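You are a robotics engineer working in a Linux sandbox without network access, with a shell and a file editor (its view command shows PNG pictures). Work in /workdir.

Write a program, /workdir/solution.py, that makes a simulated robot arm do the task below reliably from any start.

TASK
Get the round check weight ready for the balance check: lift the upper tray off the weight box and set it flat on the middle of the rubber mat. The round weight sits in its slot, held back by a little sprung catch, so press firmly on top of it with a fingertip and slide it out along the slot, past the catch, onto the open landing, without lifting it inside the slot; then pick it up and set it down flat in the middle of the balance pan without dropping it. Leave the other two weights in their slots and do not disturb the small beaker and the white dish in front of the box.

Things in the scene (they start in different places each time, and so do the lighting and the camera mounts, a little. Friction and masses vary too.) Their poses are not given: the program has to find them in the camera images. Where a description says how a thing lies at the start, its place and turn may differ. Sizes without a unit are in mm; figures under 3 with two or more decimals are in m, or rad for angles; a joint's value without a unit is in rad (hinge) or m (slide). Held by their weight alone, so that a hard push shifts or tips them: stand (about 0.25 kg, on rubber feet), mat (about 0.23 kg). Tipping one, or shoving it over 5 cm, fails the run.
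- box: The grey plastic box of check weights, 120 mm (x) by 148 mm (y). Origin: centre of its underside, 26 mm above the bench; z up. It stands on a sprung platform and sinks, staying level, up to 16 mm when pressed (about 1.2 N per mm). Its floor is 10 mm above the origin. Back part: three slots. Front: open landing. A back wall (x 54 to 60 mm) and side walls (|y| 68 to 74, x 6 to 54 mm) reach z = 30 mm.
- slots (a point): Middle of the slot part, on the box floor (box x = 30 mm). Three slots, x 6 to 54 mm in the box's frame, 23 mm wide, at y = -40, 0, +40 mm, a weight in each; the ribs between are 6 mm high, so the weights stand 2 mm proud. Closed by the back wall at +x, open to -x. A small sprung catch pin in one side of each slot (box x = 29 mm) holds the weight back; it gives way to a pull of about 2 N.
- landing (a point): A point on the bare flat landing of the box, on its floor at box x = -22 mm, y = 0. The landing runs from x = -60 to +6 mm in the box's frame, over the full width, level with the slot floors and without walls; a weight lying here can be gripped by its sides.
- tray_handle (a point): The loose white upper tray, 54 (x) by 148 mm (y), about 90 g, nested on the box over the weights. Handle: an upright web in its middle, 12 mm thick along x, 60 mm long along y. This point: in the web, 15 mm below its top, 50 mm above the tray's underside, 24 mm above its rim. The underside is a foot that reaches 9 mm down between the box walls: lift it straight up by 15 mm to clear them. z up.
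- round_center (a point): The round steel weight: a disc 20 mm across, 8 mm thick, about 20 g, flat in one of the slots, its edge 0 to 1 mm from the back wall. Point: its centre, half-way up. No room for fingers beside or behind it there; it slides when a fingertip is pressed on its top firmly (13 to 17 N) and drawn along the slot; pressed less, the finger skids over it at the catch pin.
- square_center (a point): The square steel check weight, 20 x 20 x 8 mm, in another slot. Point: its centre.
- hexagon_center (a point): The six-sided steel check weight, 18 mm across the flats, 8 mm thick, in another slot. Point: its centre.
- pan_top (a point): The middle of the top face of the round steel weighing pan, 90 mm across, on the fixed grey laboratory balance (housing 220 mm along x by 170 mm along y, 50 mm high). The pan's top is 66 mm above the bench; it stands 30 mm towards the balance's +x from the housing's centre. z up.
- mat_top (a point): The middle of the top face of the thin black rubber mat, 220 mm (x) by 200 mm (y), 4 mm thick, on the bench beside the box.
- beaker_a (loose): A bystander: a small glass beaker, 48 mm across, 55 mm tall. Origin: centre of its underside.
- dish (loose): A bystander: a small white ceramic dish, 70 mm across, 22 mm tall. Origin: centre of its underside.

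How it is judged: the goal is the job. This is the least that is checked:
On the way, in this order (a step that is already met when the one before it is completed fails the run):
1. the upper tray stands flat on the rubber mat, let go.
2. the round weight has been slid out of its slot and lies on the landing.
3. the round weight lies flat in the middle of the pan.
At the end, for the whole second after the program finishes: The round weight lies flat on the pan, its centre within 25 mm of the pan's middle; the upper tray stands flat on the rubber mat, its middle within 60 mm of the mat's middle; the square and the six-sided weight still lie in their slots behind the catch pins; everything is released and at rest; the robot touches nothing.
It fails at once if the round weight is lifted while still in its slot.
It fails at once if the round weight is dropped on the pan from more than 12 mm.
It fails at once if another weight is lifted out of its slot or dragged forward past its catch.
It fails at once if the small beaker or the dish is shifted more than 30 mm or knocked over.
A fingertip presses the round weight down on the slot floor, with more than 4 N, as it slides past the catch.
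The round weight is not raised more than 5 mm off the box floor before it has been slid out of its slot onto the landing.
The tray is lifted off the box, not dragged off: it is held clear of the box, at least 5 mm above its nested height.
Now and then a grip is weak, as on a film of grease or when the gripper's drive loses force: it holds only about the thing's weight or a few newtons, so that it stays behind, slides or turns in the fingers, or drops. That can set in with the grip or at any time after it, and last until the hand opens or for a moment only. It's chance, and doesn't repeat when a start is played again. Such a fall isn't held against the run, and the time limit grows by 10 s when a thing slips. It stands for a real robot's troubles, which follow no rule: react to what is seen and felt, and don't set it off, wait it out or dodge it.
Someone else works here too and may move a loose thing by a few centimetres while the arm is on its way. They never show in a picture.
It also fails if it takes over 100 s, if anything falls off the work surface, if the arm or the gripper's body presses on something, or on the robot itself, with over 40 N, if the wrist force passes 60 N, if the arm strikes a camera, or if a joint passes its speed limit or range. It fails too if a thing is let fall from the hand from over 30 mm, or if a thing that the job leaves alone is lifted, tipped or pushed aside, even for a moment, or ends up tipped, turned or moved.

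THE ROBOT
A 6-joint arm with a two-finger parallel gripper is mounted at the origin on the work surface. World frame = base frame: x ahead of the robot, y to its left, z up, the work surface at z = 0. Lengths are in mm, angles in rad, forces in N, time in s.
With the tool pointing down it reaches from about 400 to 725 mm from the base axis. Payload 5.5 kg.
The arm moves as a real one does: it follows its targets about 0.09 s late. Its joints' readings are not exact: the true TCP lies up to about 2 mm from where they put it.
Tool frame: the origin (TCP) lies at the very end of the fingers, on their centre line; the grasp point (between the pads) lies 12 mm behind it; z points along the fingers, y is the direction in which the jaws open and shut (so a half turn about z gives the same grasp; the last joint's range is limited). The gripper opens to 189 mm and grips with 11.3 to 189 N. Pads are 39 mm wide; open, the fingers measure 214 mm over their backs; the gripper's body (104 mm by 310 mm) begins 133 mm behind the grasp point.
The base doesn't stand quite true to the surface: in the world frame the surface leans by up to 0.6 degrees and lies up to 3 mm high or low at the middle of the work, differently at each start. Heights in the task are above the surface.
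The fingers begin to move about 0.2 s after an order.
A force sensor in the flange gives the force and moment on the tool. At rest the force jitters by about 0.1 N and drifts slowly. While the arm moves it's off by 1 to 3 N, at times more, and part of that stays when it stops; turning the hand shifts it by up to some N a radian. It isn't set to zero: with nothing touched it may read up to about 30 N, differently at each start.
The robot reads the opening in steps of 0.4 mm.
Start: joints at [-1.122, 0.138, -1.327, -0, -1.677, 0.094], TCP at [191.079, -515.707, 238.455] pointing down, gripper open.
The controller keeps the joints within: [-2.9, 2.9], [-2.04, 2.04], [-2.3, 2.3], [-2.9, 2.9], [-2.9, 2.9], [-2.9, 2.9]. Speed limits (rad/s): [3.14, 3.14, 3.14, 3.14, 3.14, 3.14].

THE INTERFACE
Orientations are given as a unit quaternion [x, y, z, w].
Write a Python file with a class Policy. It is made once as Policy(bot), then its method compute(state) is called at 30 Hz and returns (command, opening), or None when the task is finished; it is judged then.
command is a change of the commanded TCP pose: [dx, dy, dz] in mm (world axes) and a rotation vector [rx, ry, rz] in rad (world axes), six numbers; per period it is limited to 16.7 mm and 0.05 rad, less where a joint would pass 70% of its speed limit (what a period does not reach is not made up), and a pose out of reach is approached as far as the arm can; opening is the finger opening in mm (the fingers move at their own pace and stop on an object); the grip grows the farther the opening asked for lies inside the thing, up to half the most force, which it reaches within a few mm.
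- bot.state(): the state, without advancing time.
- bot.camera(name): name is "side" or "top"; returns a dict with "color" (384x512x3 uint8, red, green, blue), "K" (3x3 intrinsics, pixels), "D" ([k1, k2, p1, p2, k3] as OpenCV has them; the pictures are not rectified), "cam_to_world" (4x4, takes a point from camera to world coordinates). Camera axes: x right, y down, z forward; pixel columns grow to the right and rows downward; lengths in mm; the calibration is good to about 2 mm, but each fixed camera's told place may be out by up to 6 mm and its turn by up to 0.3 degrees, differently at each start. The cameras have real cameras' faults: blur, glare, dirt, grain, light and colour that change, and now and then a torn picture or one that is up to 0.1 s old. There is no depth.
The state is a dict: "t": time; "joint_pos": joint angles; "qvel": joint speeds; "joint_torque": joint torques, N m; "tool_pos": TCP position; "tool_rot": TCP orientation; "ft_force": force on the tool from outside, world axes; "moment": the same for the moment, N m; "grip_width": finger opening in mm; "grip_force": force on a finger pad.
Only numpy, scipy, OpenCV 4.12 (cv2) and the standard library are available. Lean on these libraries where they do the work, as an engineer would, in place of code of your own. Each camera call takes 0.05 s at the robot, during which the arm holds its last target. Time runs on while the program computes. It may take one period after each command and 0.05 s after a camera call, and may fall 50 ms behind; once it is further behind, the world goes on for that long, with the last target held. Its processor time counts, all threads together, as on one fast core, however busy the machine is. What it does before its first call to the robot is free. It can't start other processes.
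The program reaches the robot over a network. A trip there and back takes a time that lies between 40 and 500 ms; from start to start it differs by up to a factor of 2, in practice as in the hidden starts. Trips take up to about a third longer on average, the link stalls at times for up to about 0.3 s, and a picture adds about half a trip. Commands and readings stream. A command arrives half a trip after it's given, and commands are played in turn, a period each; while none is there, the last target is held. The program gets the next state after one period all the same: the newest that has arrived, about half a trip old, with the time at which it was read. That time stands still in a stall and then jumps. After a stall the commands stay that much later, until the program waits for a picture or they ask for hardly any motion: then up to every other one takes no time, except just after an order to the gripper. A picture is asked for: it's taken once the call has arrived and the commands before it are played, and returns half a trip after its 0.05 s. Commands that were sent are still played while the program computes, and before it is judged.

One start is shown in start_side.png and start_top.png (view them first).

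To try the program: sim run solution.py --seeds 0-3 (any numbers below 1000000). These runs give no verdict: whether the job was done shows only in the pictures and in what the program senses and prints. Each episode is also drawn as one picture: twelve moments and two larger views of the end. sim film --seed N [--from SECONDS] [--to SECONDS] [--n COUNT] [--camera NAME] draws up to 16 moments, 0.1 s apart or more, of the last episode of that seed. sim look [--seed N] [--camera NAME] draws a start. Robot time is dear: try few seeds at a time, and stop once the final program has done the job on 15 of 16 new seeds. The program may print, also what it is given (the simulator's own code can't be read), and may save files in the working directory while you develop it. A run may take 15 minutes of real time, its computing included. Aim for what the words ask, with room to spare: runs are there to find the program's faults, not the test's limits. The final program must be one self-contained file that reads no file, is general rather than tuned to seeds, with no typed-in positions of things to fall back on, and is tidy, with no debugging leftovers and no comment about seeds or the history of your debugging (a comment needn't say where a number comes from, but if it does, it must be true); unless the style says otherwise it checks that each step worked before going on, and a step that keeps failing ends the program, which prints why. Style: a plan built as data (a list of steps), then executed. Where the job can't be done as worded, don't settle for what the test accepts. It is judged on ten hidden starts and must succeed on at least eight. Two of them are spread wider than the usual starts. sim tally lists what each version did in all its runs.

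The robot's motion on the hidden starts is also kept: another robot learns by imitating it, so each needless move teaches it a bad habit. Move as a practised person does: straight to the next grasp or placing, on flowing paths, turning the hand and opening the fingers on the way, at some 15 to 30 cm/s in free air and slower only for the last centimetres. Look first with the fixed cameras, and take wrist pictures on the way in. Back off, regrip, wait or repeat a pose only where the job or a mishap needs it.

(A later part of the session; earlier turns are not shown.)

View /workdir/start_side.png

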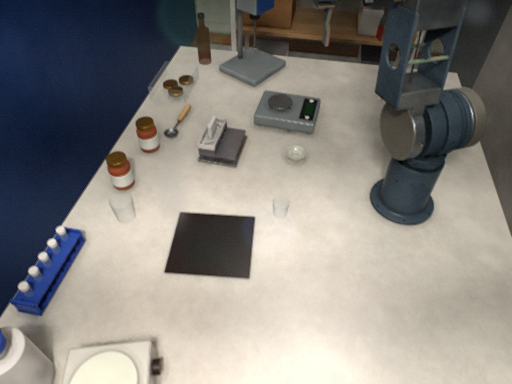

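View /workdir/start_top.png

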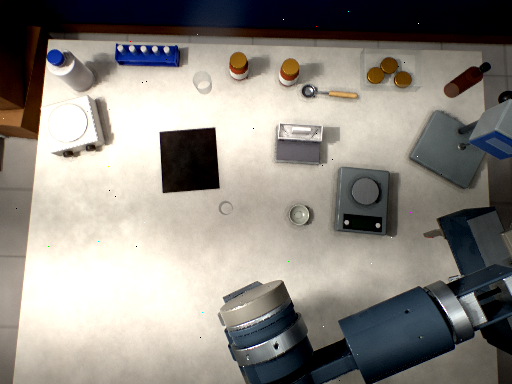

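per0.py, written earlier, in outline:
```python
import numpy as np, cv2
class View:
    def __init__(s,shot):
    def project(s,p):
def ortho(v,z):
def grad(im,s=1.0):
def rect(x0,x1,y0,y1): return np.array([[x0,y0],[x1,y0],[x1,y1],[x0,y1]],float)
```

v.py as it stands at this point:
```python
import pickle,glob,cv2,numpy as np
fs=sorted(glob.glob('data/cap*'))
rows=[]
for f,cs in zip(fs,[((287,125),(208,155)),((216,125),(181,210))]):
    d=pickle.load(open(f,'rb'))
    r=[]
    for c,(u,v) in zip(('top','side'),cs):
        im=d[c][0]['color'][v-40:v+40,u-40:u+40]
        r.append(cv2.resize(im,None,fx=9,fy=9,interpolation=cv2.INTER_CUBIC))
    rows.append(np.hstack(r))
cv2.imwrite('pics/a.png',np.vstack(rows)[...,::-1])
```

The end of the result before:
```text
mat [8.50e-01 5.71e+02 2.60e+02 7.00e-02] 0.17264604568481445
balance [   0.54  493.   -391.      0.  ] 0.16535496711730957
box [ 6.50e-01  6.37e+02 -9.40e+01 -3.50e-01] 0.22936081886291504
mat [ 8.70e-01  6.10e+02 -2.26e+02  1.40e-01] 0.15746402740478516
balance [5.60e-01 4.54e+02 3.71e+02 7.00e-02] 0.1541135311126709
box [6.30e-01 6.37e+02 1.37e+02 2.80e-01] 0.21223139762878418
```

```bash
cd /workdir; (sed '/^if __name__/,$d' per0.py; cat <<'E'
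import pickle,time
from scipy.spatial.transform import Rotation as Rot
def down(yaw): # jaws along yaw
    return Rot.from_euler('z',yaw-np.pi/2)*Rot.from_euler('x',np.pi)
class Policy:
    def __init__(s,bot):
        s.bot=bot; s.g=s.run(); s.log=[]; s.pics=[]; s.open=188
    def compute(s,st):
        s.st=st
        r=next(s.g,None)
        if r is None:
            f='/workdir/data/ex_%d.pkl'%(time.time()*1000); print(f)
            pickle.dump({'log':s.log,'pics':s.pics},open(f,'wb'))
        else: s.log.append((st,s.p.copy(),s.open))
        return r
    def shot(s,tag,c,n=1):
        for i in range(n):
            im=s.bot.camera(c); s.pics.append((tag,c,im,s.bot.state()))
        return View(im)
    def move(s,p,R=None,v=200):
        p=np.array(p,float); p0=s.p.copy(); rv=np.zeros(3) if R is None else (R*s.R.inv()).as_rotvec()
        n=int(max(np.linalg.norm(p-p0)/v*1.5,np.linalg.norm(rv)*1.5,0.4)*30)
        u=np.linspace(0,1,n+1); u=np.diff(u*u*(3-2*u))
        for d in u:
            s.p=s.p+(p-p0)*d
            yield np.r_[(p-p0)*d,rv*d],s.open
        if R is not None: s.R=R
    def wait(s,t):
        for i in range(int(t*30)): yield np.zeros(6),s.open
    def run(s):
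        s.p=s.st['tool_pos'].copy(); s.R=Rot.from_quat(s.st['tool_rot'])
        v=s.shot('start','top'); s.shot('start','side')
        _,bx,by,yaw=coarse(v,'box'); _,mx,my,myaw=coarse(v,'mat')
        print(bx,by,yaw,mx,my)
        B=lambda x,y,z: np.array([bx+x*np.cos(yaw)-y*np.sin(yaw),by+x*np.sin(yaw)+y*np.cos(yaw),z])
        s.open=60
        yield from s.move(B(33,0,150),down(yaw))
        yield from s.wait(.4)
        s.shot('pre','side');s.shot('pre','top')
        yield from s.move(B(33,0,85),v=100)
        s.open=0
        yield from s.wait(1.5)
        s.shot('grip','side')
        print(s.st)
        yield from s.move(B(33,0,140),v=100)
        yield from s.move([mx,my,140],down(myaw))
        yield from s.move([mx,my,43],v=80)
        yield from s.wait(.4)
        s.shot('mat','side',4);s.shot('mat','top',4)
        s.open=50
        yield from s.wait(1)
        yield from s.move([mx,my,140])
        s.open=0
        yield from s.move(B(30,0,100),down(yaw))
        yield from s.wait(.4)
        s.shot('hover','side');s.shot('hover','top')
        yield from s.move(B(30,0,100),down(yaw+1.2))
        yield from s.wait(.4)
        s.shot('hover2','side');s.shot('hover2','top')
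        print(s.st)
E
) > ex.py; time sim run ex.py --seeds 0-2
```

```text
seed 0: ran (26.58 s, 0.29 s of it while the program computed)
  peaks (forces smoothed over 0.04 s; joint_speed as a share of its limit): {'wrist_N': 15.11, 'joint_speed': 0.32}
  printed:
    637.0 -94.0 -0.3490658503988659 571.0 260.0
    {'t': 8.8, 'joint_pos': array([-7.99894509e-02,  4.99823135e-01, -1.18818508e+00, -9.50433819e-04,
           -1.45392320e+00,  1.83998072e+00]), 'qvel': array([-3.01664041e-04,  6.76143232e-04, -4.84292056e-06,  6.04634968e-04,
            4.95964288e-06,  5.21635579e-04]), 'joint_torque': array([ 10.11865273, -57.85931724,  24.24023547,  -5.20864673,
             3.63480209,   0.54019359]), 'tool_pos': array([ 667.99537999, -105.54289143,   85.33693836]), 'tool_rot': array([-5.73577592e-01,  8.19151082e-01, -2.55838476e-04, -4.31263794e-04]), 'ft_force': array([ 6.18245897,  2.9921322 , -6.42391081]), 'moment': array([ 0.15572951, -0.03172693,  0.0725627 ]), 'grip_force': 94.47702884674072, 'grip_width': 11.682}
    {'t': 24.7083, 'joint_pos': array([-7.88102209e-02,  4.86728333e-01, -1.17545579e+00, -1.28849658e-04,
           -1.47956096e+00,  6.44254793e-01]), 'qvel': array([ 0.00035897, -0.00045263, -0.00013298, -0.00016031,  0.00038663,
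           -0.08239389]), 'joint_torque': array([-11.00064162, -76.95239623,  49.92965874,  -8.04263264,
             0.17184575,  -0.51731659]), 'tool_pos': array([ 665.28764834, -104.1416008 ,  100.41913356]), 'tool_rot': array([ 9.35357935e-01, -3.53702591e-01, -5.52910182e-05,  8.28710360e-05]), 'ft_force': array([-1.11766165,  4.93320127, -7.70332395]), 'moment': array([0.12941764, 0.0873895 , 0.05541321]), 'grip_force': 0.0, 'grip_width': 0.354}
    /workdir/data/ex_1799214252171.pkl
seed 1: ran (26.66 s, 0.32 s of it while the program computed)
  peaks (forces smoothed over 0.04 s; joint_speed as a share of its limit): {'wrist_N': 4.98, 'joint_speed': 0.32}
  printed:
    637.0 137.0 0.2792526803190927 610.0 -226.0
    {'t': 10.0167, 'joint_pos': array([ 2.90536538e-01,  5.23275434e-01, -1.15609172e+00, -8.88997916e-04,
           -1.46221293e+00,  1.58230359e+00]), 'qvel': array([ 2.53502286e-05, -3.60052459e-04,  2.93536714e-04, -6.57016432e-04,
           -6.99791963e-04, -2.50008203e-04]), 'joint_torque': array([ 10.55039639, -58.26976848,  24.29996671,  -6.74216376,
             2.47309903,   0.64336712]), 'tool_pos': array([668.79594424, 145.90105623,  85.34418043]), 'tool_rot': array([ 7.98597194e-01, -6.01865705e-01,  3.59633677e-04,  2.56831246e-04]), 'ft_force': array([ 0.50340569, -4.55197018, -0.8199671 ]), 'moment': array([-0.01426378,  0.01431832,  0.02030285]), 'grip_force': 94.34951305389404, 'grip_width': 11.682}
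    {'t': 24.95, 'joint_pos': array([ 2.90601794e-01,  5.10239743e-01, -1.14354643e+00, -8.85695952e-04,
           -1.48776368e+00,  3.82142030e-01]), 'qvel': array([ 6.15220877e-05, -4.34190148e-04, -6.64197593e-04,  2.97174070e-05,
           -6.25801397e-04, -1.65707611e-03]), 'joint_torque': array([ 5.27885424e+00, -7.68937984e+01,  5.15015649e+01,  3.25621993e+00,
            4.39433126e-02, -6.40003582e-01]), 'tool_pos': array([665.92442619, 145.0893226 , 100.45807029]), 'tool_rot': array([ 9.98954313e-01, -4.57174541e-02,  1.65865906e-04,  4.09527151e-04]), 'ft_force': array([ 2.13815821, -0.65286587, -1.700062  ]), 'moment': array([-0.00604943,  0.0196667 , -0.00624301]), 'grip_force': 0.0, 'grip_width': 0.354}
    /workdir/data/ex_1799214253159.pkl
seed 2: ran (31.58 s, 0.23 s of it while the program computed)
  peaks (forces smoothed over 0.04 s; joint_speed as a share of its limit): {'wrist_N': 4.94, 'joint_speed': 0.32}; upsets: ['mat was moved 19 mm at 14.8 s']
  printed:
    394.0 272.0 -0.06981317007977318 619.0 -337.0
    {'t': 10.2583, 'joint_pos': array([ 6.65620023e-01,  3.77161359e-02, -1.74213206e+00, -8.32830087e-04,
           -1.36234072e+00,  2.30633285e+00]), 'qvel': array([-1.65515387e-04, -6.48271913e-05, -4.52853637e-04, -9.17146255e-05,
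            4.66618230e-05,  3.67680250e-04]), 'joint_torque': array([  9.87683043, -27.46503262,  22.33679189,  -3.40300899,
             3.24137856,   0.6444078 ]), 'tool_pos': array([427.0065921 , 269.44586201,  85.39595963]), 'tool_rot': array([-6.82023601e-01,  7.31329989e-01, -3.80652985e-04, -3.31571203e-04]), 'ft_force': array([-0.15969539, -2.31668378, -6.65384706]), 'moment': array([-0.01562394, -0.12121929,  0.02597866]), 'grip_force': 0.0, 'grip_width': 0.354}
    {'t': 29.7333, 'joint_pos': array([ 6.69677428e-01,  2.33439877e-02, -1.72615077e+00, -8.32868879e-04,
           -1.39179426e+00,  1.11113964e+00]), 'qvel': array([ 9.37014960e-05, -1.49287240e-04, -5.00132663e-04,  8.59748702e-04,
            1.18702605e-03, -5.26968696e-03]), 'joint_torque': array([ 10.68294269, -44.7532595 ,  56.70308067,   5.25813912,
             3.7038699 ,  -0.64317582]), 'tool_pos': array([424.34036229, 269.93069122, 100.43208311]), 'tool_rot': array([ 9.75753764e-01, -2.18870740e-01,  4.14051374e-04,  1.39784669e-04]), 'ft_force': array([-0.39215307, -0.94049709, -6.70433461]), 'moment': array([ 0.08259773, -0.06593252,  0.00851   ]), 'grip_force': 0.0, 'grip_width': 0.354}
    /workdir/data/ex_1799214257203.pkl
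seed 0 drawn, picture: /workdir/pics/film_5_0.png
seed 1 drawn, picture: /workdir/pics/film_5_1.png
seed 2 drawn, picture: /workdir/pics/film_5_2.png
3 run

real	0m40.880s
user	0m0.032s
sys	0m0.004s
```

```bash
cd /workdir; cat > v.py <<'E'
import pickle,glob,cv2,numpy as np
from per0 import View
fs=sorted(glob.glob('data/ex*'))[:2]
rows=[]
for f,b in zip(fs,[(637,-94),(637,137)]):
    d=pickle.load(open(f,'rb'))
    for c in ('top','side'):
        ims=[p[2] for p in d['pics'] if p[0]=='mat' and p[1]==c]
        u,v=View(ims[0]).project([b[0]+25,b[1],45]).astype(int)
        L=[i['color'][v-28:v+28,u-28:u+28].astype(np.float32) for i in ims]
        L=L[:2]+[np.mean(L,0)]
        rows.append(np.hstack([cv2.resize(np.clip(x,0,255).astype(np.uint8),None,fx=9,fy=9,interpolation=cv2.INTER_NEAREST if k==0 else cv2.INTER_CUBIC) for k,x in enumerate(L)]))
cv2.imwrite('pics/a.png',np.vstack(rows)[...,::-1])
E
python3 v.py
```

View /workdir/pics/a.png

View /workdir/pics/film_5_0.png

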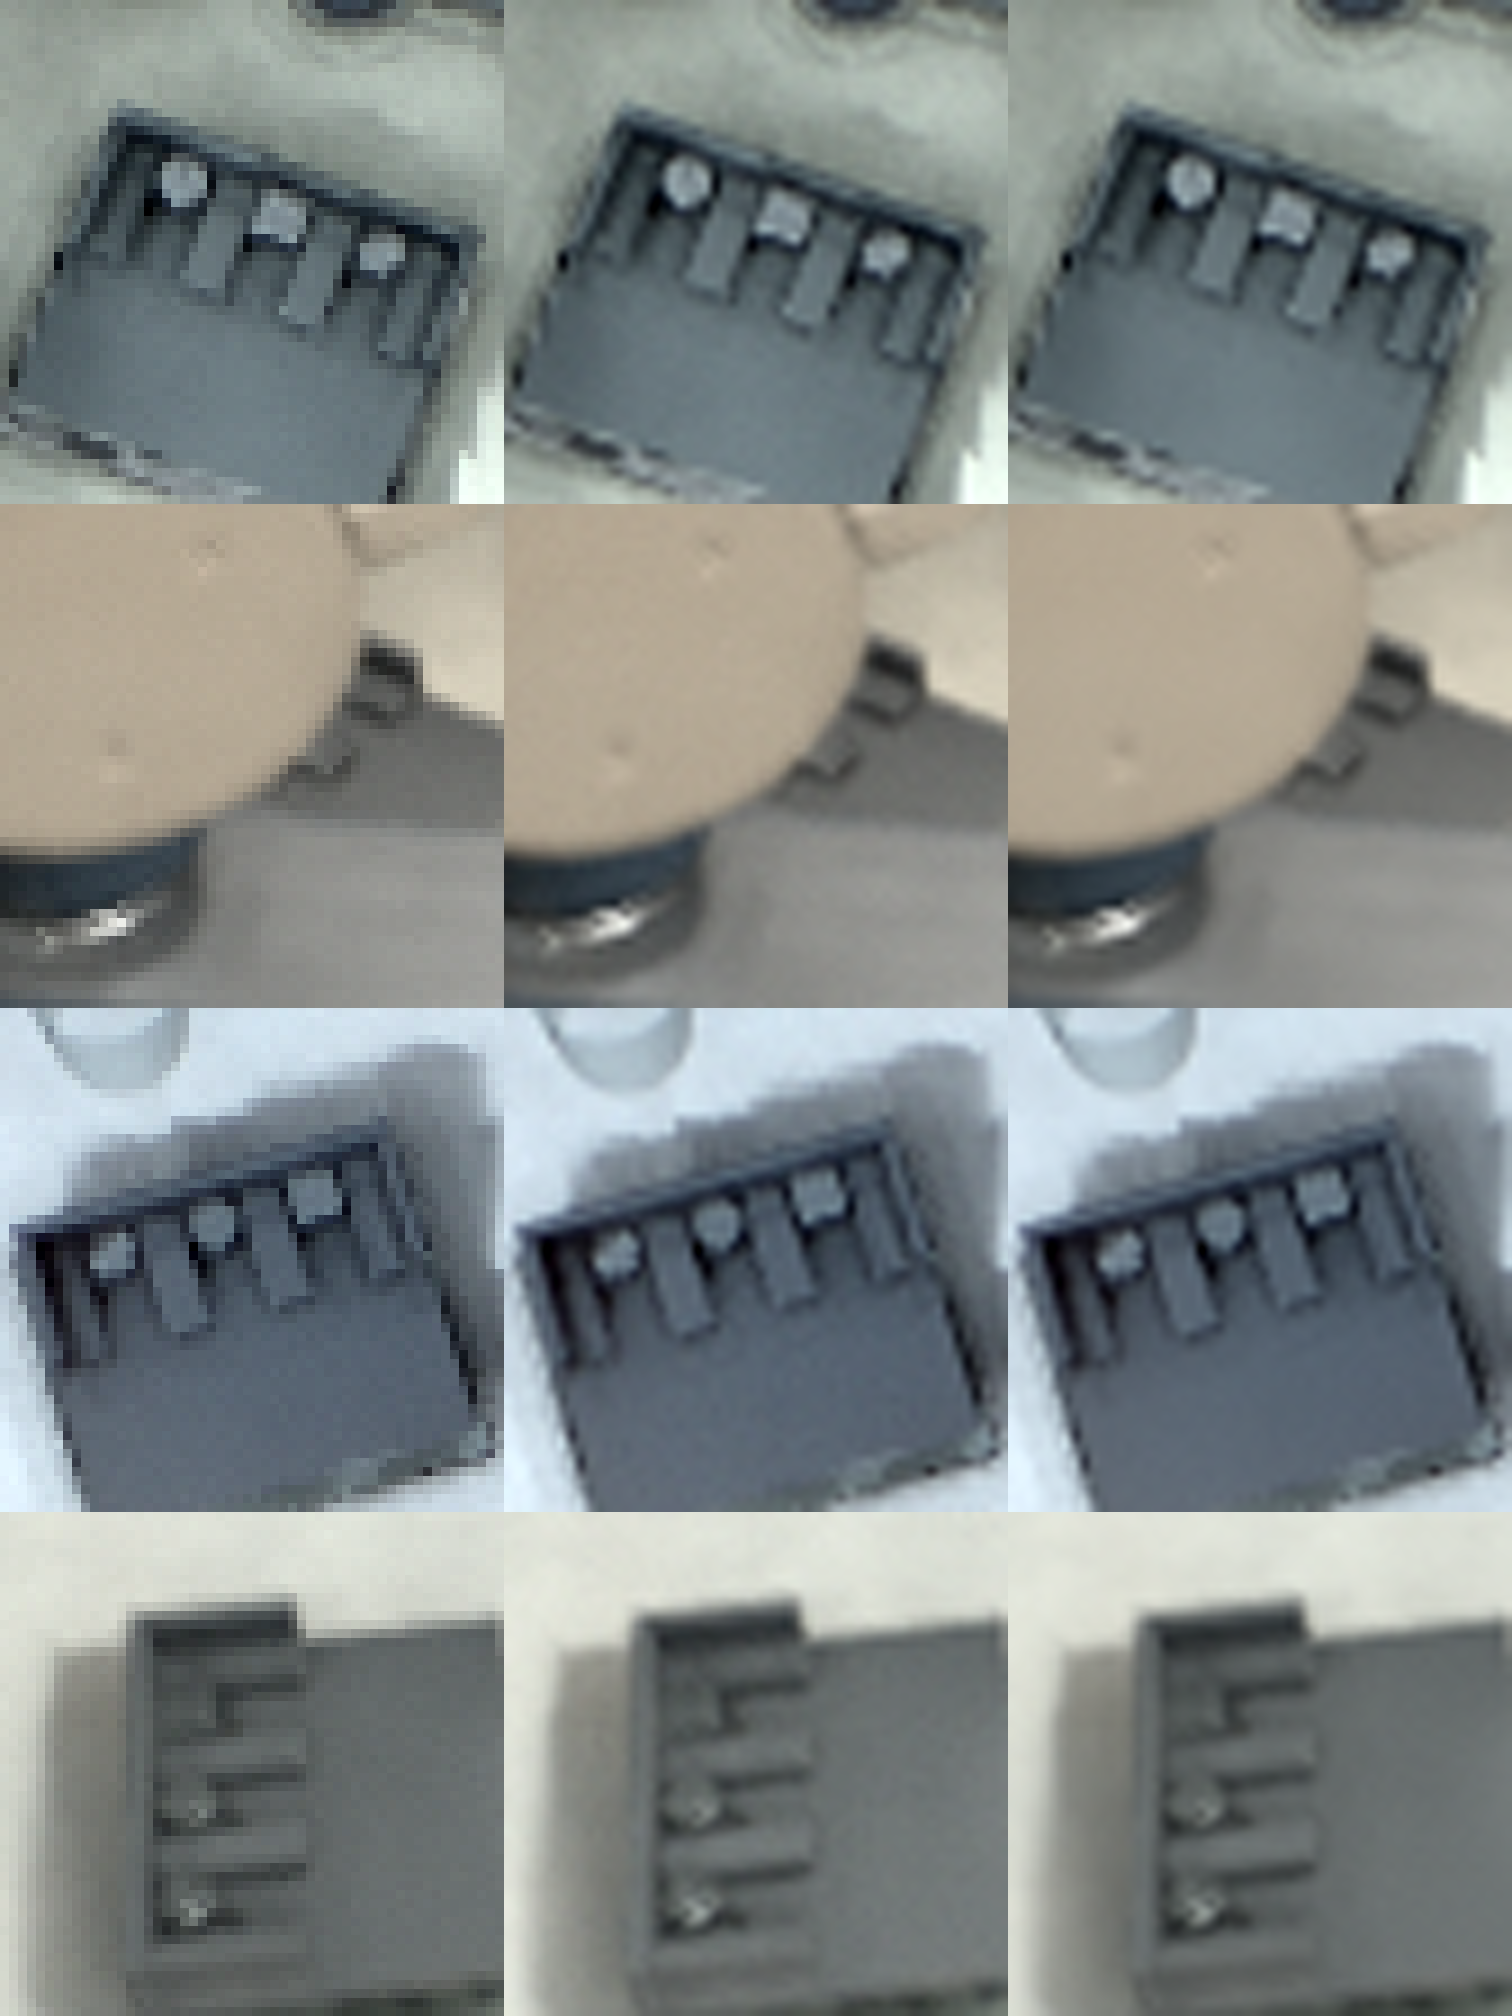

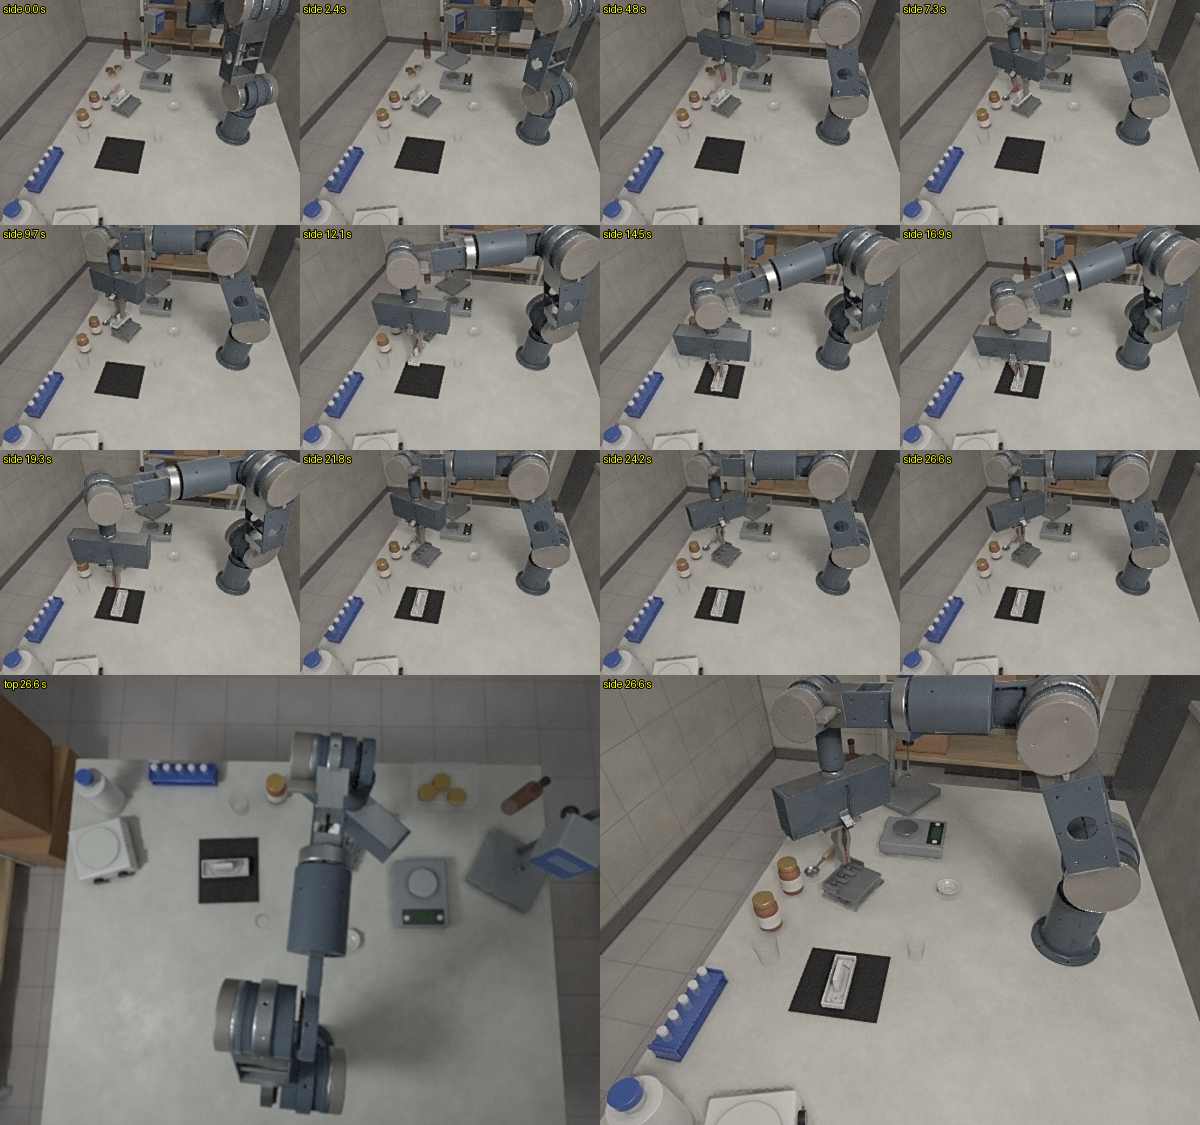

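```bash
cd /workdir; cat > v.py <<'E'
import pickle,glob,cv2,numpy as np
from per0 import View
fs=sorted(glob.glob('data/ex*'))
rows=[]
for f in fs:
    d=pickle.load(open(f,'rb'));r=[]
    for tag in ('pre','grip','hover','hover2'):
        p=[p for p in d['pics'] if p[0]==tag and p[1]=='side'][0]
        V=View(p[2]); u,v=V.project(p[3]['tool_pos']).astype(int)
        im=cv2.resize(V.rgb[v-45:v+35,u-31:u+31],None,fx=8,fy=8,interpolation=cv2.INTER_CUBIC)
        q=(V.project(p[3]['tool_pos'])-[u-31,v-45]+.5)*8
        cv2.circle(im,tuple(q.astype(int)),3,(0,255,0),-1)
        r.append(im)
    rows.append(np.hstack(r))
cv2.imwrite('pics/a.png',np.vstack(rows)[...,::-1])
rows=[]
for f in fs:
    d=pickle.load(open(f,'rb'))
    rows.append(np.hstack([[p for p in d['pics'] if p[0]==tag and p[1]=='top'][0][2]['color'] for tag in ('pre','mat','hover','hover2')]))
cv2.imwrite('pics/b.png',np.vstack(rows)[...,::-1])
E
python3 v.py
```

View /workdir/pics/a.png

View /workdir/pics/b.png

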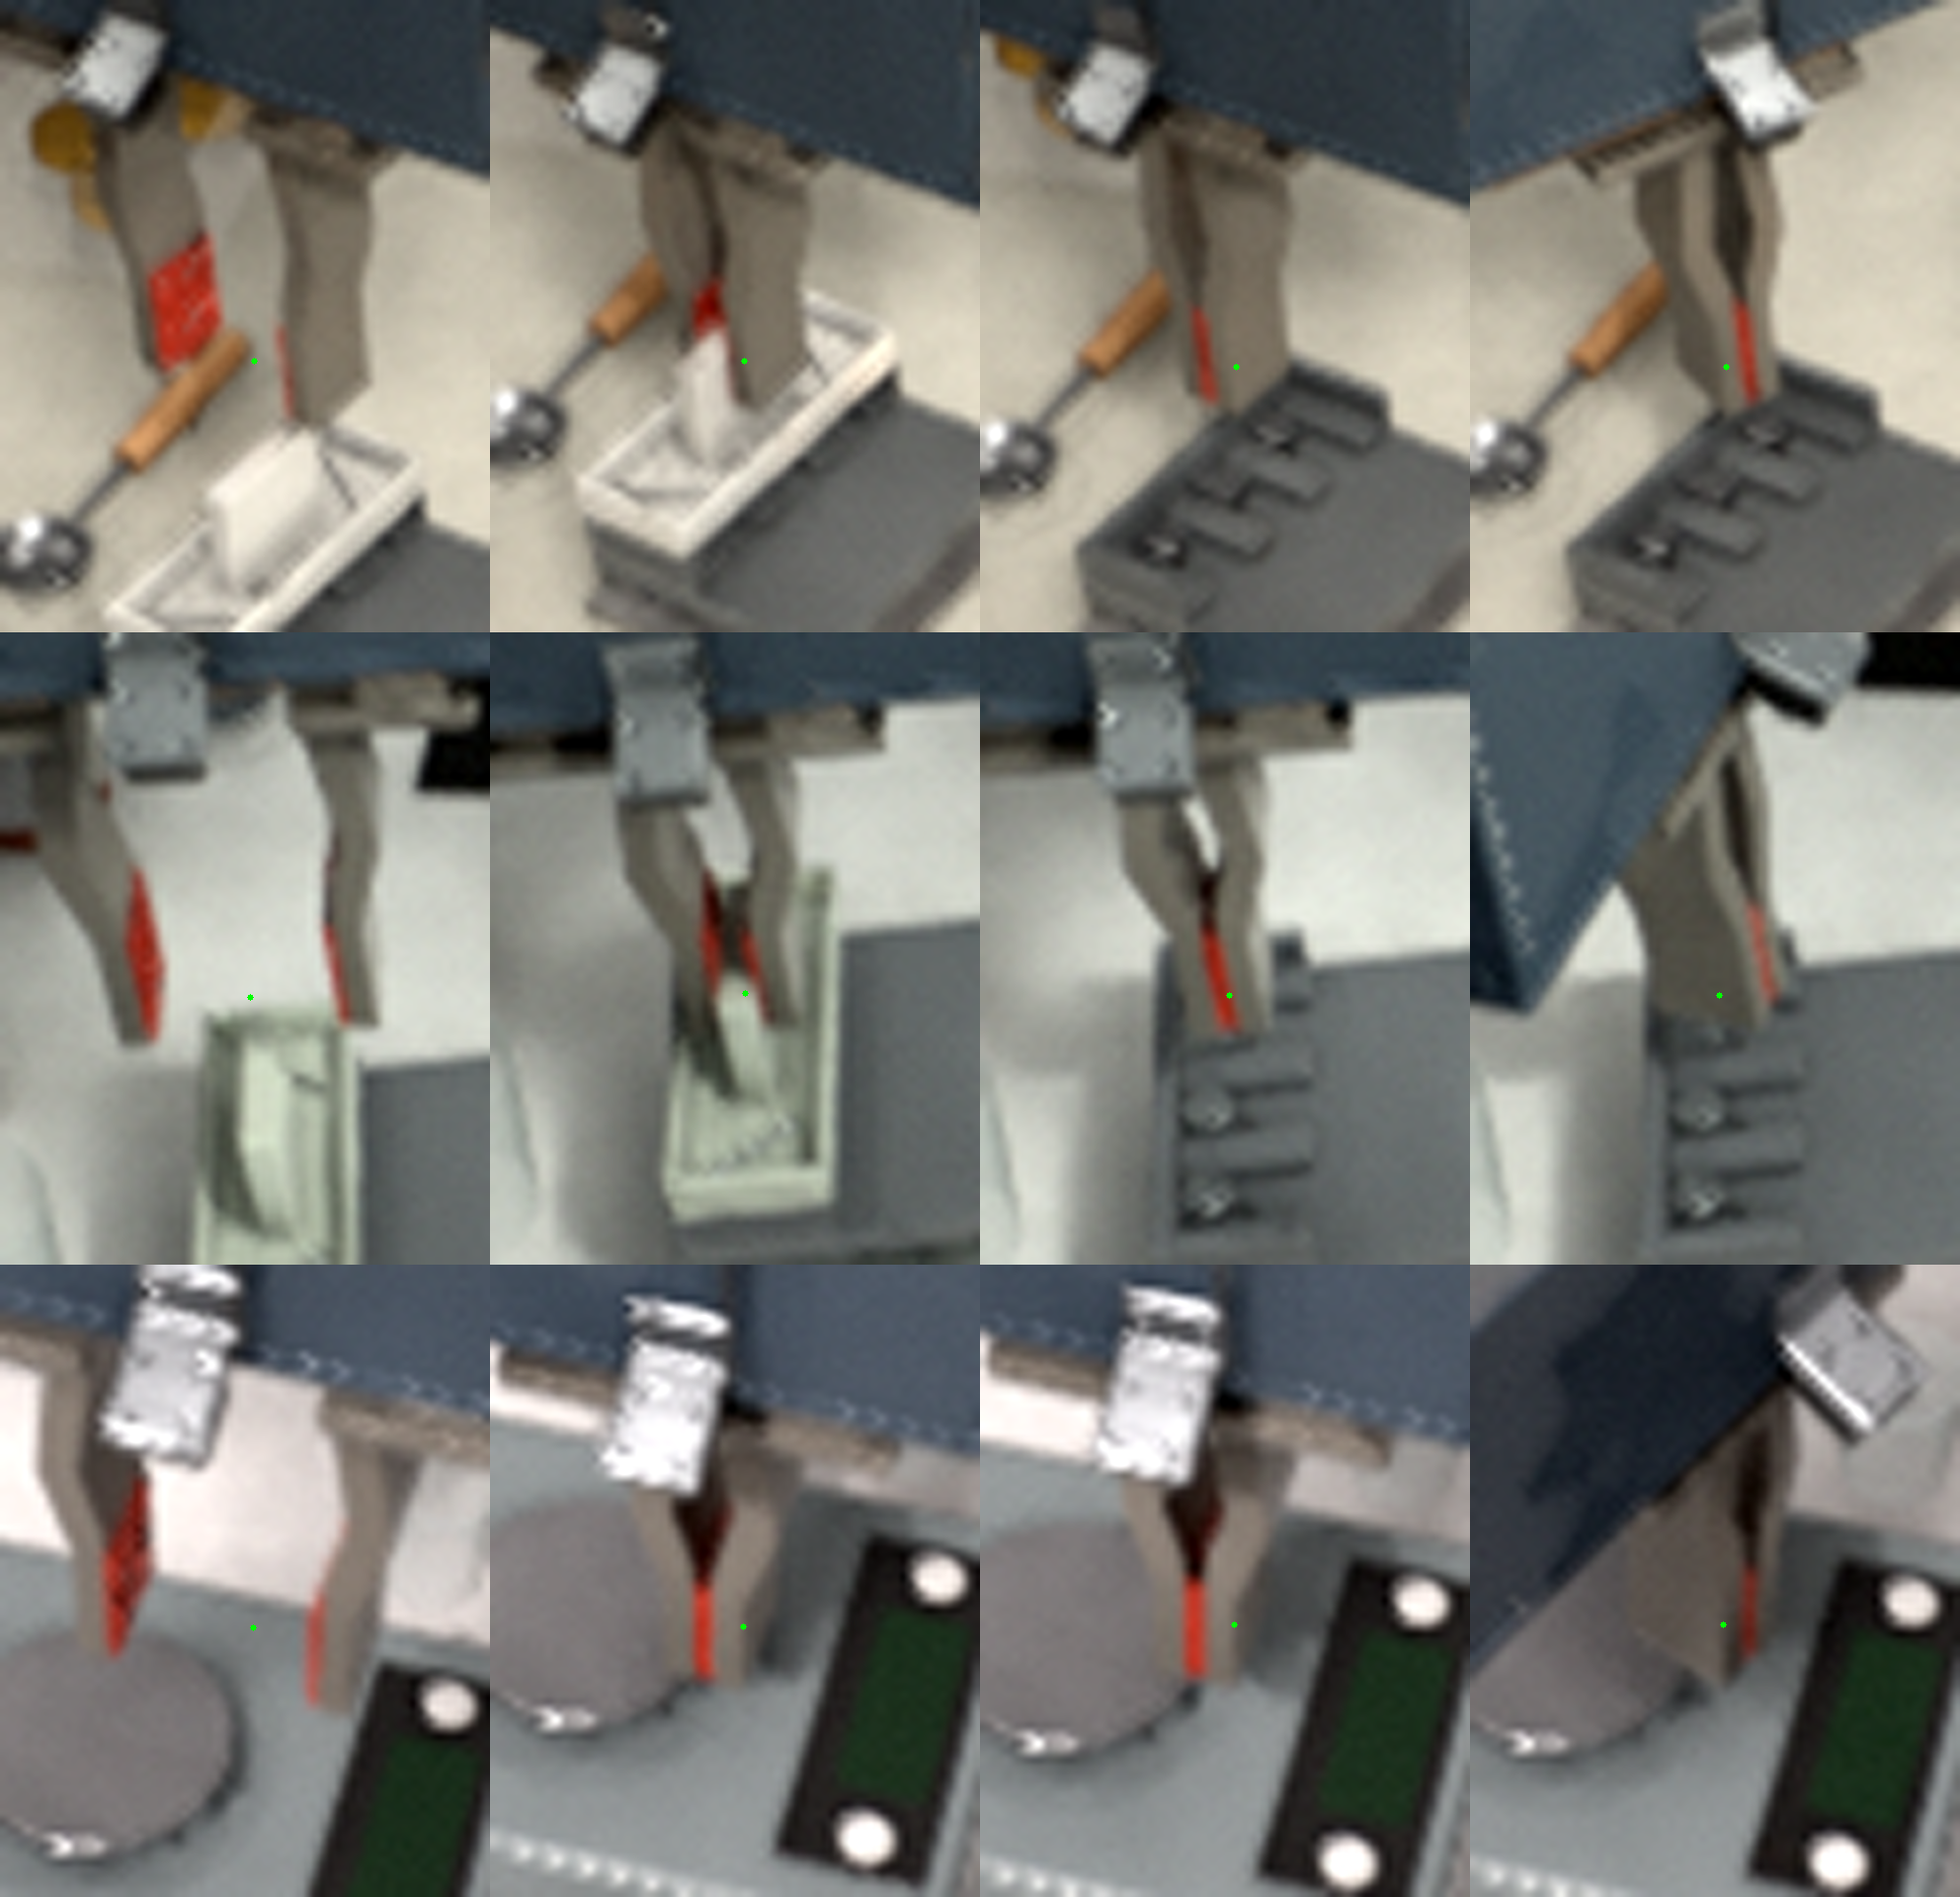

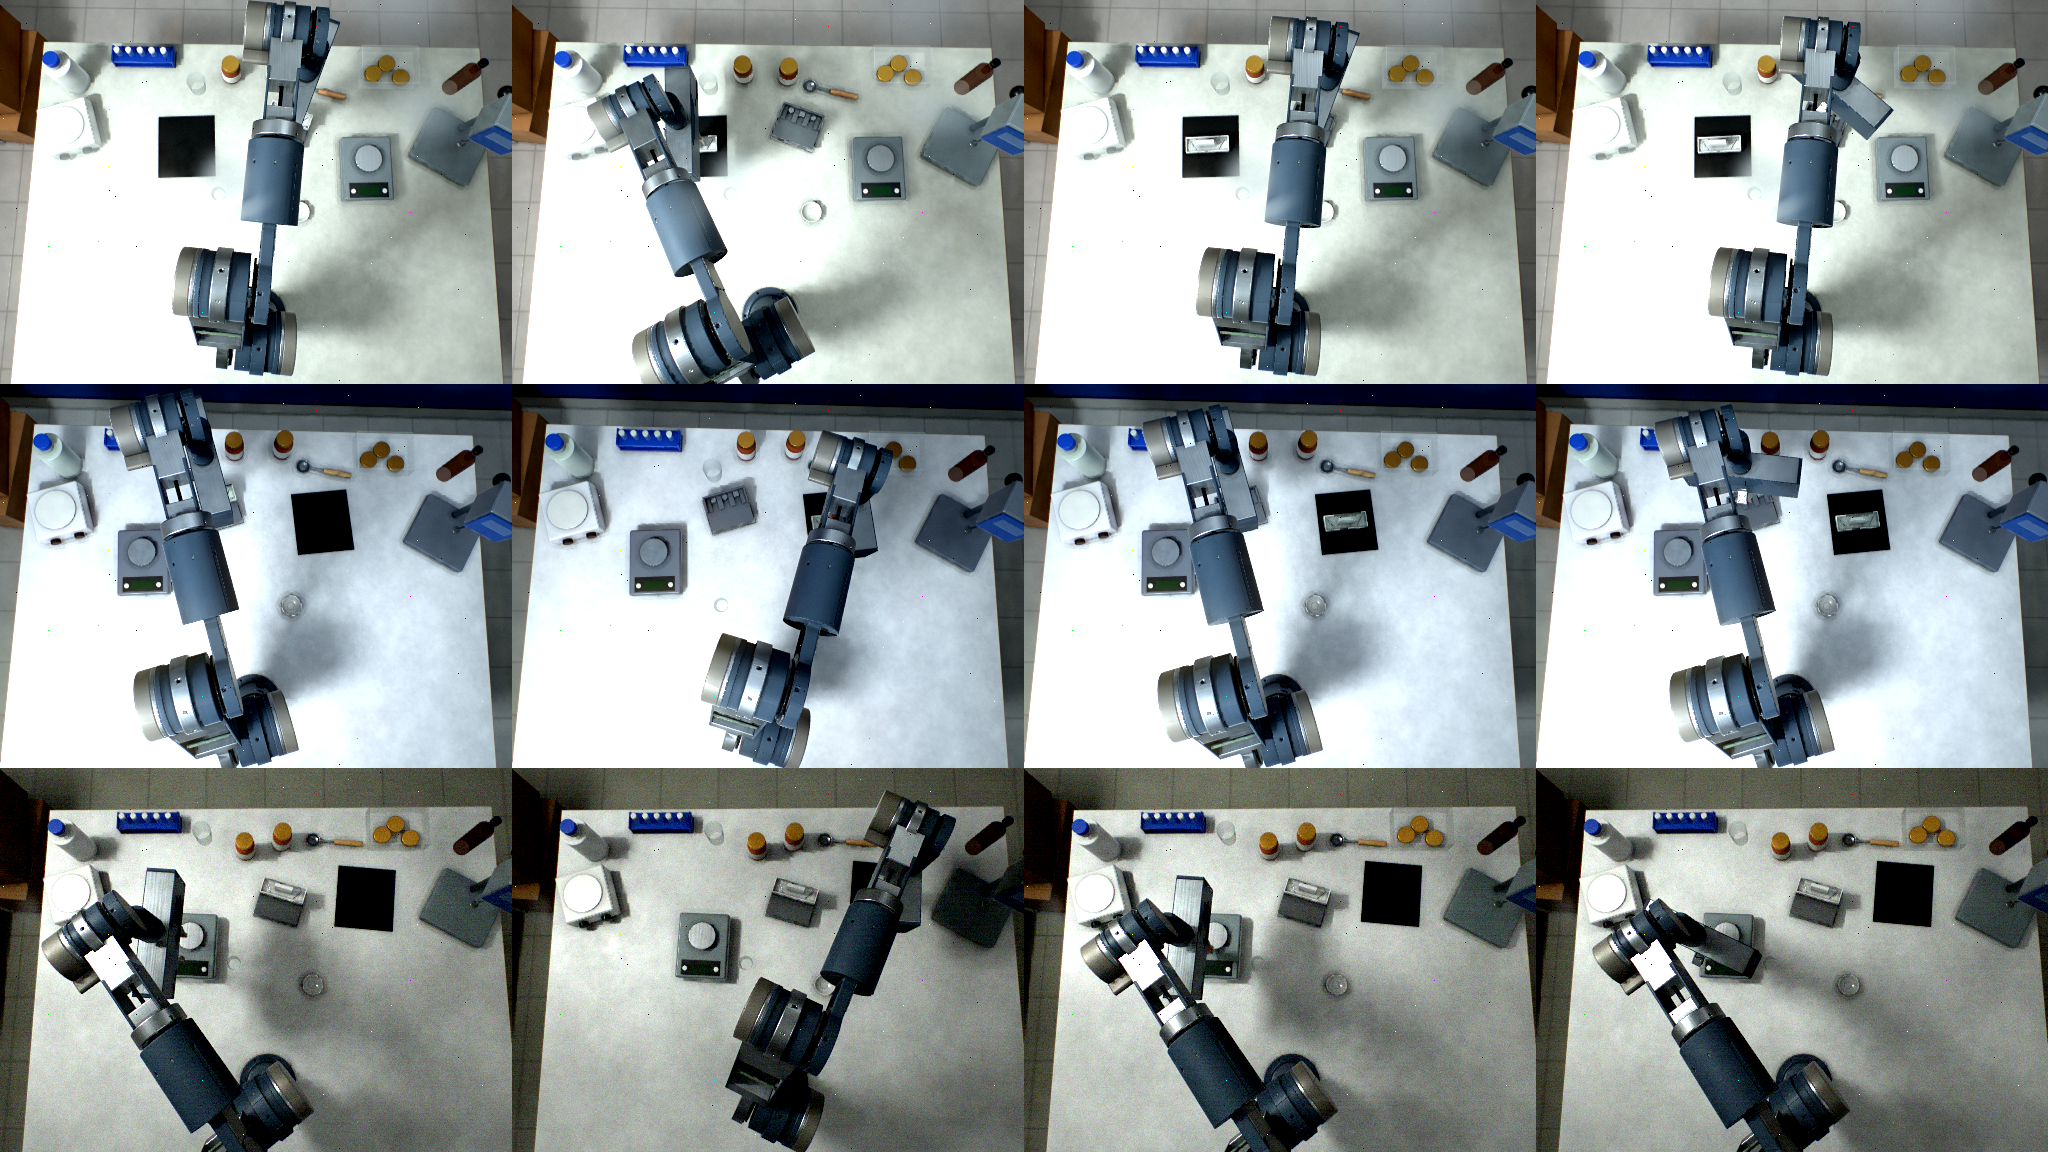

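```bash
cd /workdir; python3 -c "import matplotlib; print(matplotlib.__version__)"; cat > plot.py <<'E'
import pickle,sys,cv2,numpy as np
def plot(series,t,W=1900,H=230):
    out=[]
    for name,ys in series:
        im=np.full((H,W,3),255,np.uint8); ys=np.atleast_2d(np.array(ys,float).T).T if np.ndim(ys)==2 else np.array(ys,float)[:,None]
        lo,hi=ys.min(),ys.max()+1e-6
        for s in np.arange(np.ceil(t[0]),t[-1]):
            x=int((s-t[0])/(t[-1]-t[0])*(W-1)); cv2.line(im,(x,0),(x,H),(220,220,220)); cv2.putText(im,'%d'%s,(x,H-2),0,.4,(0,0,0))
        for g in np.linspace(lo,hi,5):
            y=int(H-12-(g-lo)/(hi-lo)*(H-24)); cv2.line(im,(0,y),(W,y),(230,230,230)); cv2.putText(im,'%.2f'%g,(0,y),0,.4,(0,0,0))
        for k in range(ys.shape[1]):
            p=np.c_[(t-t[0])/(t[-1]-t[0])*(W-1),H-12-(ys[:,k]-lo)/(hi-lo)*(H-24)].astype(np.int32)
            cv2.polylines(im,[p],False,[(0,0,255),(0,160,0),(255,0,0)][k],1,cv2.LINE_AA)
        cv2.putText(im,name,(80,15),0,.5,(0,0,0)); out.append(im)
    return np.vstack(out)
if __name__=='__main__':
    d=pickle.load(open(sys.argv[1],'rb')); L=d['log']
    if len(sys.argv)>2: L=[l for l in L if float(sys.argv[2])<=l[0]['t']<=float(sys.argv[3])]
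    t=np.array([l[0]['t'] for l in L]); F=np.array([l[0]['ft_force'] for l in L]); M=np.array([l[0]['moment'] for l in L])
    P=np.array([l[0]['tool_pos'] for l in L]);C=np.array([l[1] for l in L])
    sp=np.r_[0,np.linalg.norm(np.diff(P,axis=0),axis=1)/np.maximum(np.diff(t),.02)]
    cv2.imwrite('pics/p.png',plot([('F',F-F[0]),('M',M-M[0]),('z',np.c_[P[:,2],C[:,2]]),('speed',sp),('w',[[l[0]['grip_width'],l[2],l[0]['grip_force']] for l in L])],t))
E
python3 plot.py data/ex_1799214252171.pkl; python3 - <<'E'
import pickle,numpy as np
d=pickle.load(open('/workdir/data/ex_1799214252171.pkl','rb'))
np.set_printoptions(precision=2,suppress=True)
for st,p,o in d['log']:
    if 13.9<st['t']<17.8: print(round(st['t'],2),st['tool_pos'],p[2].round(2),st['ft_force'],st['grip_width'],o)
E
```

View /workdir/pics/p.png

```text
13.93 [571.08 259.76  83.24] 63.5 [ 2.83  3.67 -8.34] 11.682 0
13.97 [571.07 259.75  80.58] 61.3 [ 2.56  4.34 -7.17] 11.682 0
14.0 [571.07 259.75  77.96] 59.18 [ 4.01  5.08 -7.55] 11.682 0
14.03 [571.06 259.75  75.39] 57.16 [ 3.37  4.92 -8.23] 11.682 0
14.07 [571.06 259.75  72.85] 55.24 [ 3.89  5.05 -7.88] 11.682 0
14.1 [571.05 259.74  70.38] 53.44 [ 3.41  4.65 -7.21] 11.682 0
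14.13 [571.05 259.74  67.97] 51.75 [ 3.72  4.48 -8.71] 11.682 0
14.17 [571.04 259.74  65.62] 50.19 [ 3.85  4.79 -7.57] 11.682 0
14.19 [571.04 259.74  63.91] 48.76 [ 3.8   3.86 -8.45] 11.682 0
14.23 [571.04 259.74  61.17] 47.47 [ 3.16  4.27 -8.56] 11.682 0
14.27 [571.04 259.74  59.08] 46.33 [ 3.32  3.4  -8.67] 11.682 0
14.3 [571.04 259.74  57.08] 45.34 [ 3.89  4.57 -8.55] 11.682 0
14.33 [571.03 259.74  55.2 ] 44.52 [ 3.92  4.1  -8.44] 11.682 0
14.37 [571.03 259.73  53.42] 43.86 [ 3.66  4.28 -8.62] 11.682 0
14.4 [571.03 259.73  51.76] 43.39 [ 4.54  3.05 -8.81] 11.682 0
14.43 [571.03 259.73  50.24] 43.1 [ 3.96  3.75 -9.76] 11.682 0
14.47 [571.03 259.73  48.85] 43.0 [ 4.28  3.89 -8.35] 11.682 0
14.5 [571.03 259.73  47.6 ] 43.0 [ 4.07  4.74 -8.24] 11.682 0
14.53 [571.03 259.73  46.5 ] 43.0 [ 4.25  4.29 -8.25] 11.682 0
14.57 [571.03 259.73  45.56] 43.0 [ 3.71  3.59 -8.57] 11.682 0
14.6 [571.03 259.73  44.78] 43.0 [ 3.88  4.35 -8.9 ] 11.682 0
14.63 [571.02 259.73  44.17] 43.0 [ 3.86  3.51 -9.42] 11.682 0
14.65 [571.03 259.72  44.03] 43.0 [-0.9   2.09 11.94] 11.682 0
14.7 [571.04 259.72  44.03] 43.0 [0.3  1.88 6.07] 11.682 0
14.73 [571.04 259.72  44.03] 43.0 [0.24 2.12 6.6 ] 11.682 0
14.76 [571.04 259.72  44.03] 43.0 [0.17 2.03 6.34] 11.682 0
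14.78 [571.04 259.72  44.03] 43.0 [-0.08  2.15  6.45] 11.682 0
14.82 [571.04 259.72  44.03] 43.0 [0.14 2.21 6.46] 11.682 0
14.86 [571.04 259.72  44.03] 43.0 [-0.05  2.01  6.42] 11.682 0
14.9 [571.04 259.72  44.03] 43.0 [-0.16  1.99  6.47] 11.682 50
16.95 [571.04 259.72  44.03] 43.0 [0.11 2.06 6.48] 11.682 50
17.0 [571.04 259.72  44.03] 43.0 [0.01 2.04 6.52] 11.682 50
17.03 [571.04 259.72  44.03] 43.0 [0.06 2.05 6.44] 11.682 50
17.06 [571.04 259.72  44.03] 43.0 [0.06 2.35 6.57] 11.682 50
17.09 [571.04 259.72  44.03] 43.0 [0.02 2.02 6.6 ] 11.682 50
17.13 [571.04 259.72  44.03] 43.0 [0.05 2.11 6.41] 11.682 50
17.17 [571.04 259.72  44.03] 43.0 [-0.02  1.96  6.52] 11.682 50
17.2 [571.04 259.72  44.03] 43.0 [0.13 1.84 6.54] 11.682 50
17.23 [571.04 259.72  44.03] 43.0 [0.07 1.86 6.42] 11.682 50
17.27 [571.09 259.77  43.97] 43.0 [ 4.01  4.67 -8.19] 12.744 50
17.3 [571.24 259.85  43.78] 43.0 [ 3.9   3.83 -8.41] 18.054000000000002 50
17.32 [571.28 259.88  43.68] 43.0 [ 3.78  4.43 -8.68] 23.718 50
17.36 [571.25 259.86  43.58] 43.0 [ 3.62  3.69 -8.21] 32.568 50
17.38 [571.21 259.83  43.53] 43.0 [ 4.26  3.65 -8.09] 39.294 50
17.43 [571.17 259.81  43.47] 43.0 [ 3.89  3.76 -8.15] 45.666 50
17.47 [571.14 259.8   43.45] 43.0 [ 4.04  3.39 -7.96] 48.144 50
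17.5 [571.14 259.8   43.44] 43.0 [ 3.72  3.5  -8.02] 49.206 50
17.53 [571.14 259.79  43.43] 43.0 [ 4.03  3.58 -8.49] 49.56 50
17.57 [571.14 259.79  43.43] 43.0 [ 3.89  3.73 -8.62] 49.914 50
17.58 [571.13 259.79  43.42] 43.0 [ 3.78  3.61 -8.01] 49.914 50
17.6 [571.13 259.79  43.42] 43.0 [ 3.89  3.32 -8.31] 49.914 50
17.65 [571.13 259.79  43.42] 43.0 [ 3.85  3.4  -8.42] 49.914 50
17.7 [571.13 259.79  43.42] 43.0 [ 4.04  3.63 -8.22] 49.914 50
17.73 [571.13 259.79  43.42] 43.0 [ 3.61  3.78 -8.38] 49.914 50
17.77 [571.13 259.79  43.42] 43.0 [ 3.65  3.48 -8.21] 49.914 50
17.79 [571.13 259.79  43.41] 43.0 [ 3.79  3.59 -8.37] 49.914 50
Traceback (most recent call last):
  File "<string>", line 1, in <module>
    import matplotlib; print(matplotlib.__version__)
    ^^^^^^^^^^^^^^^^^
ModuleNotFoundError: No module named 'matplotlib'
```

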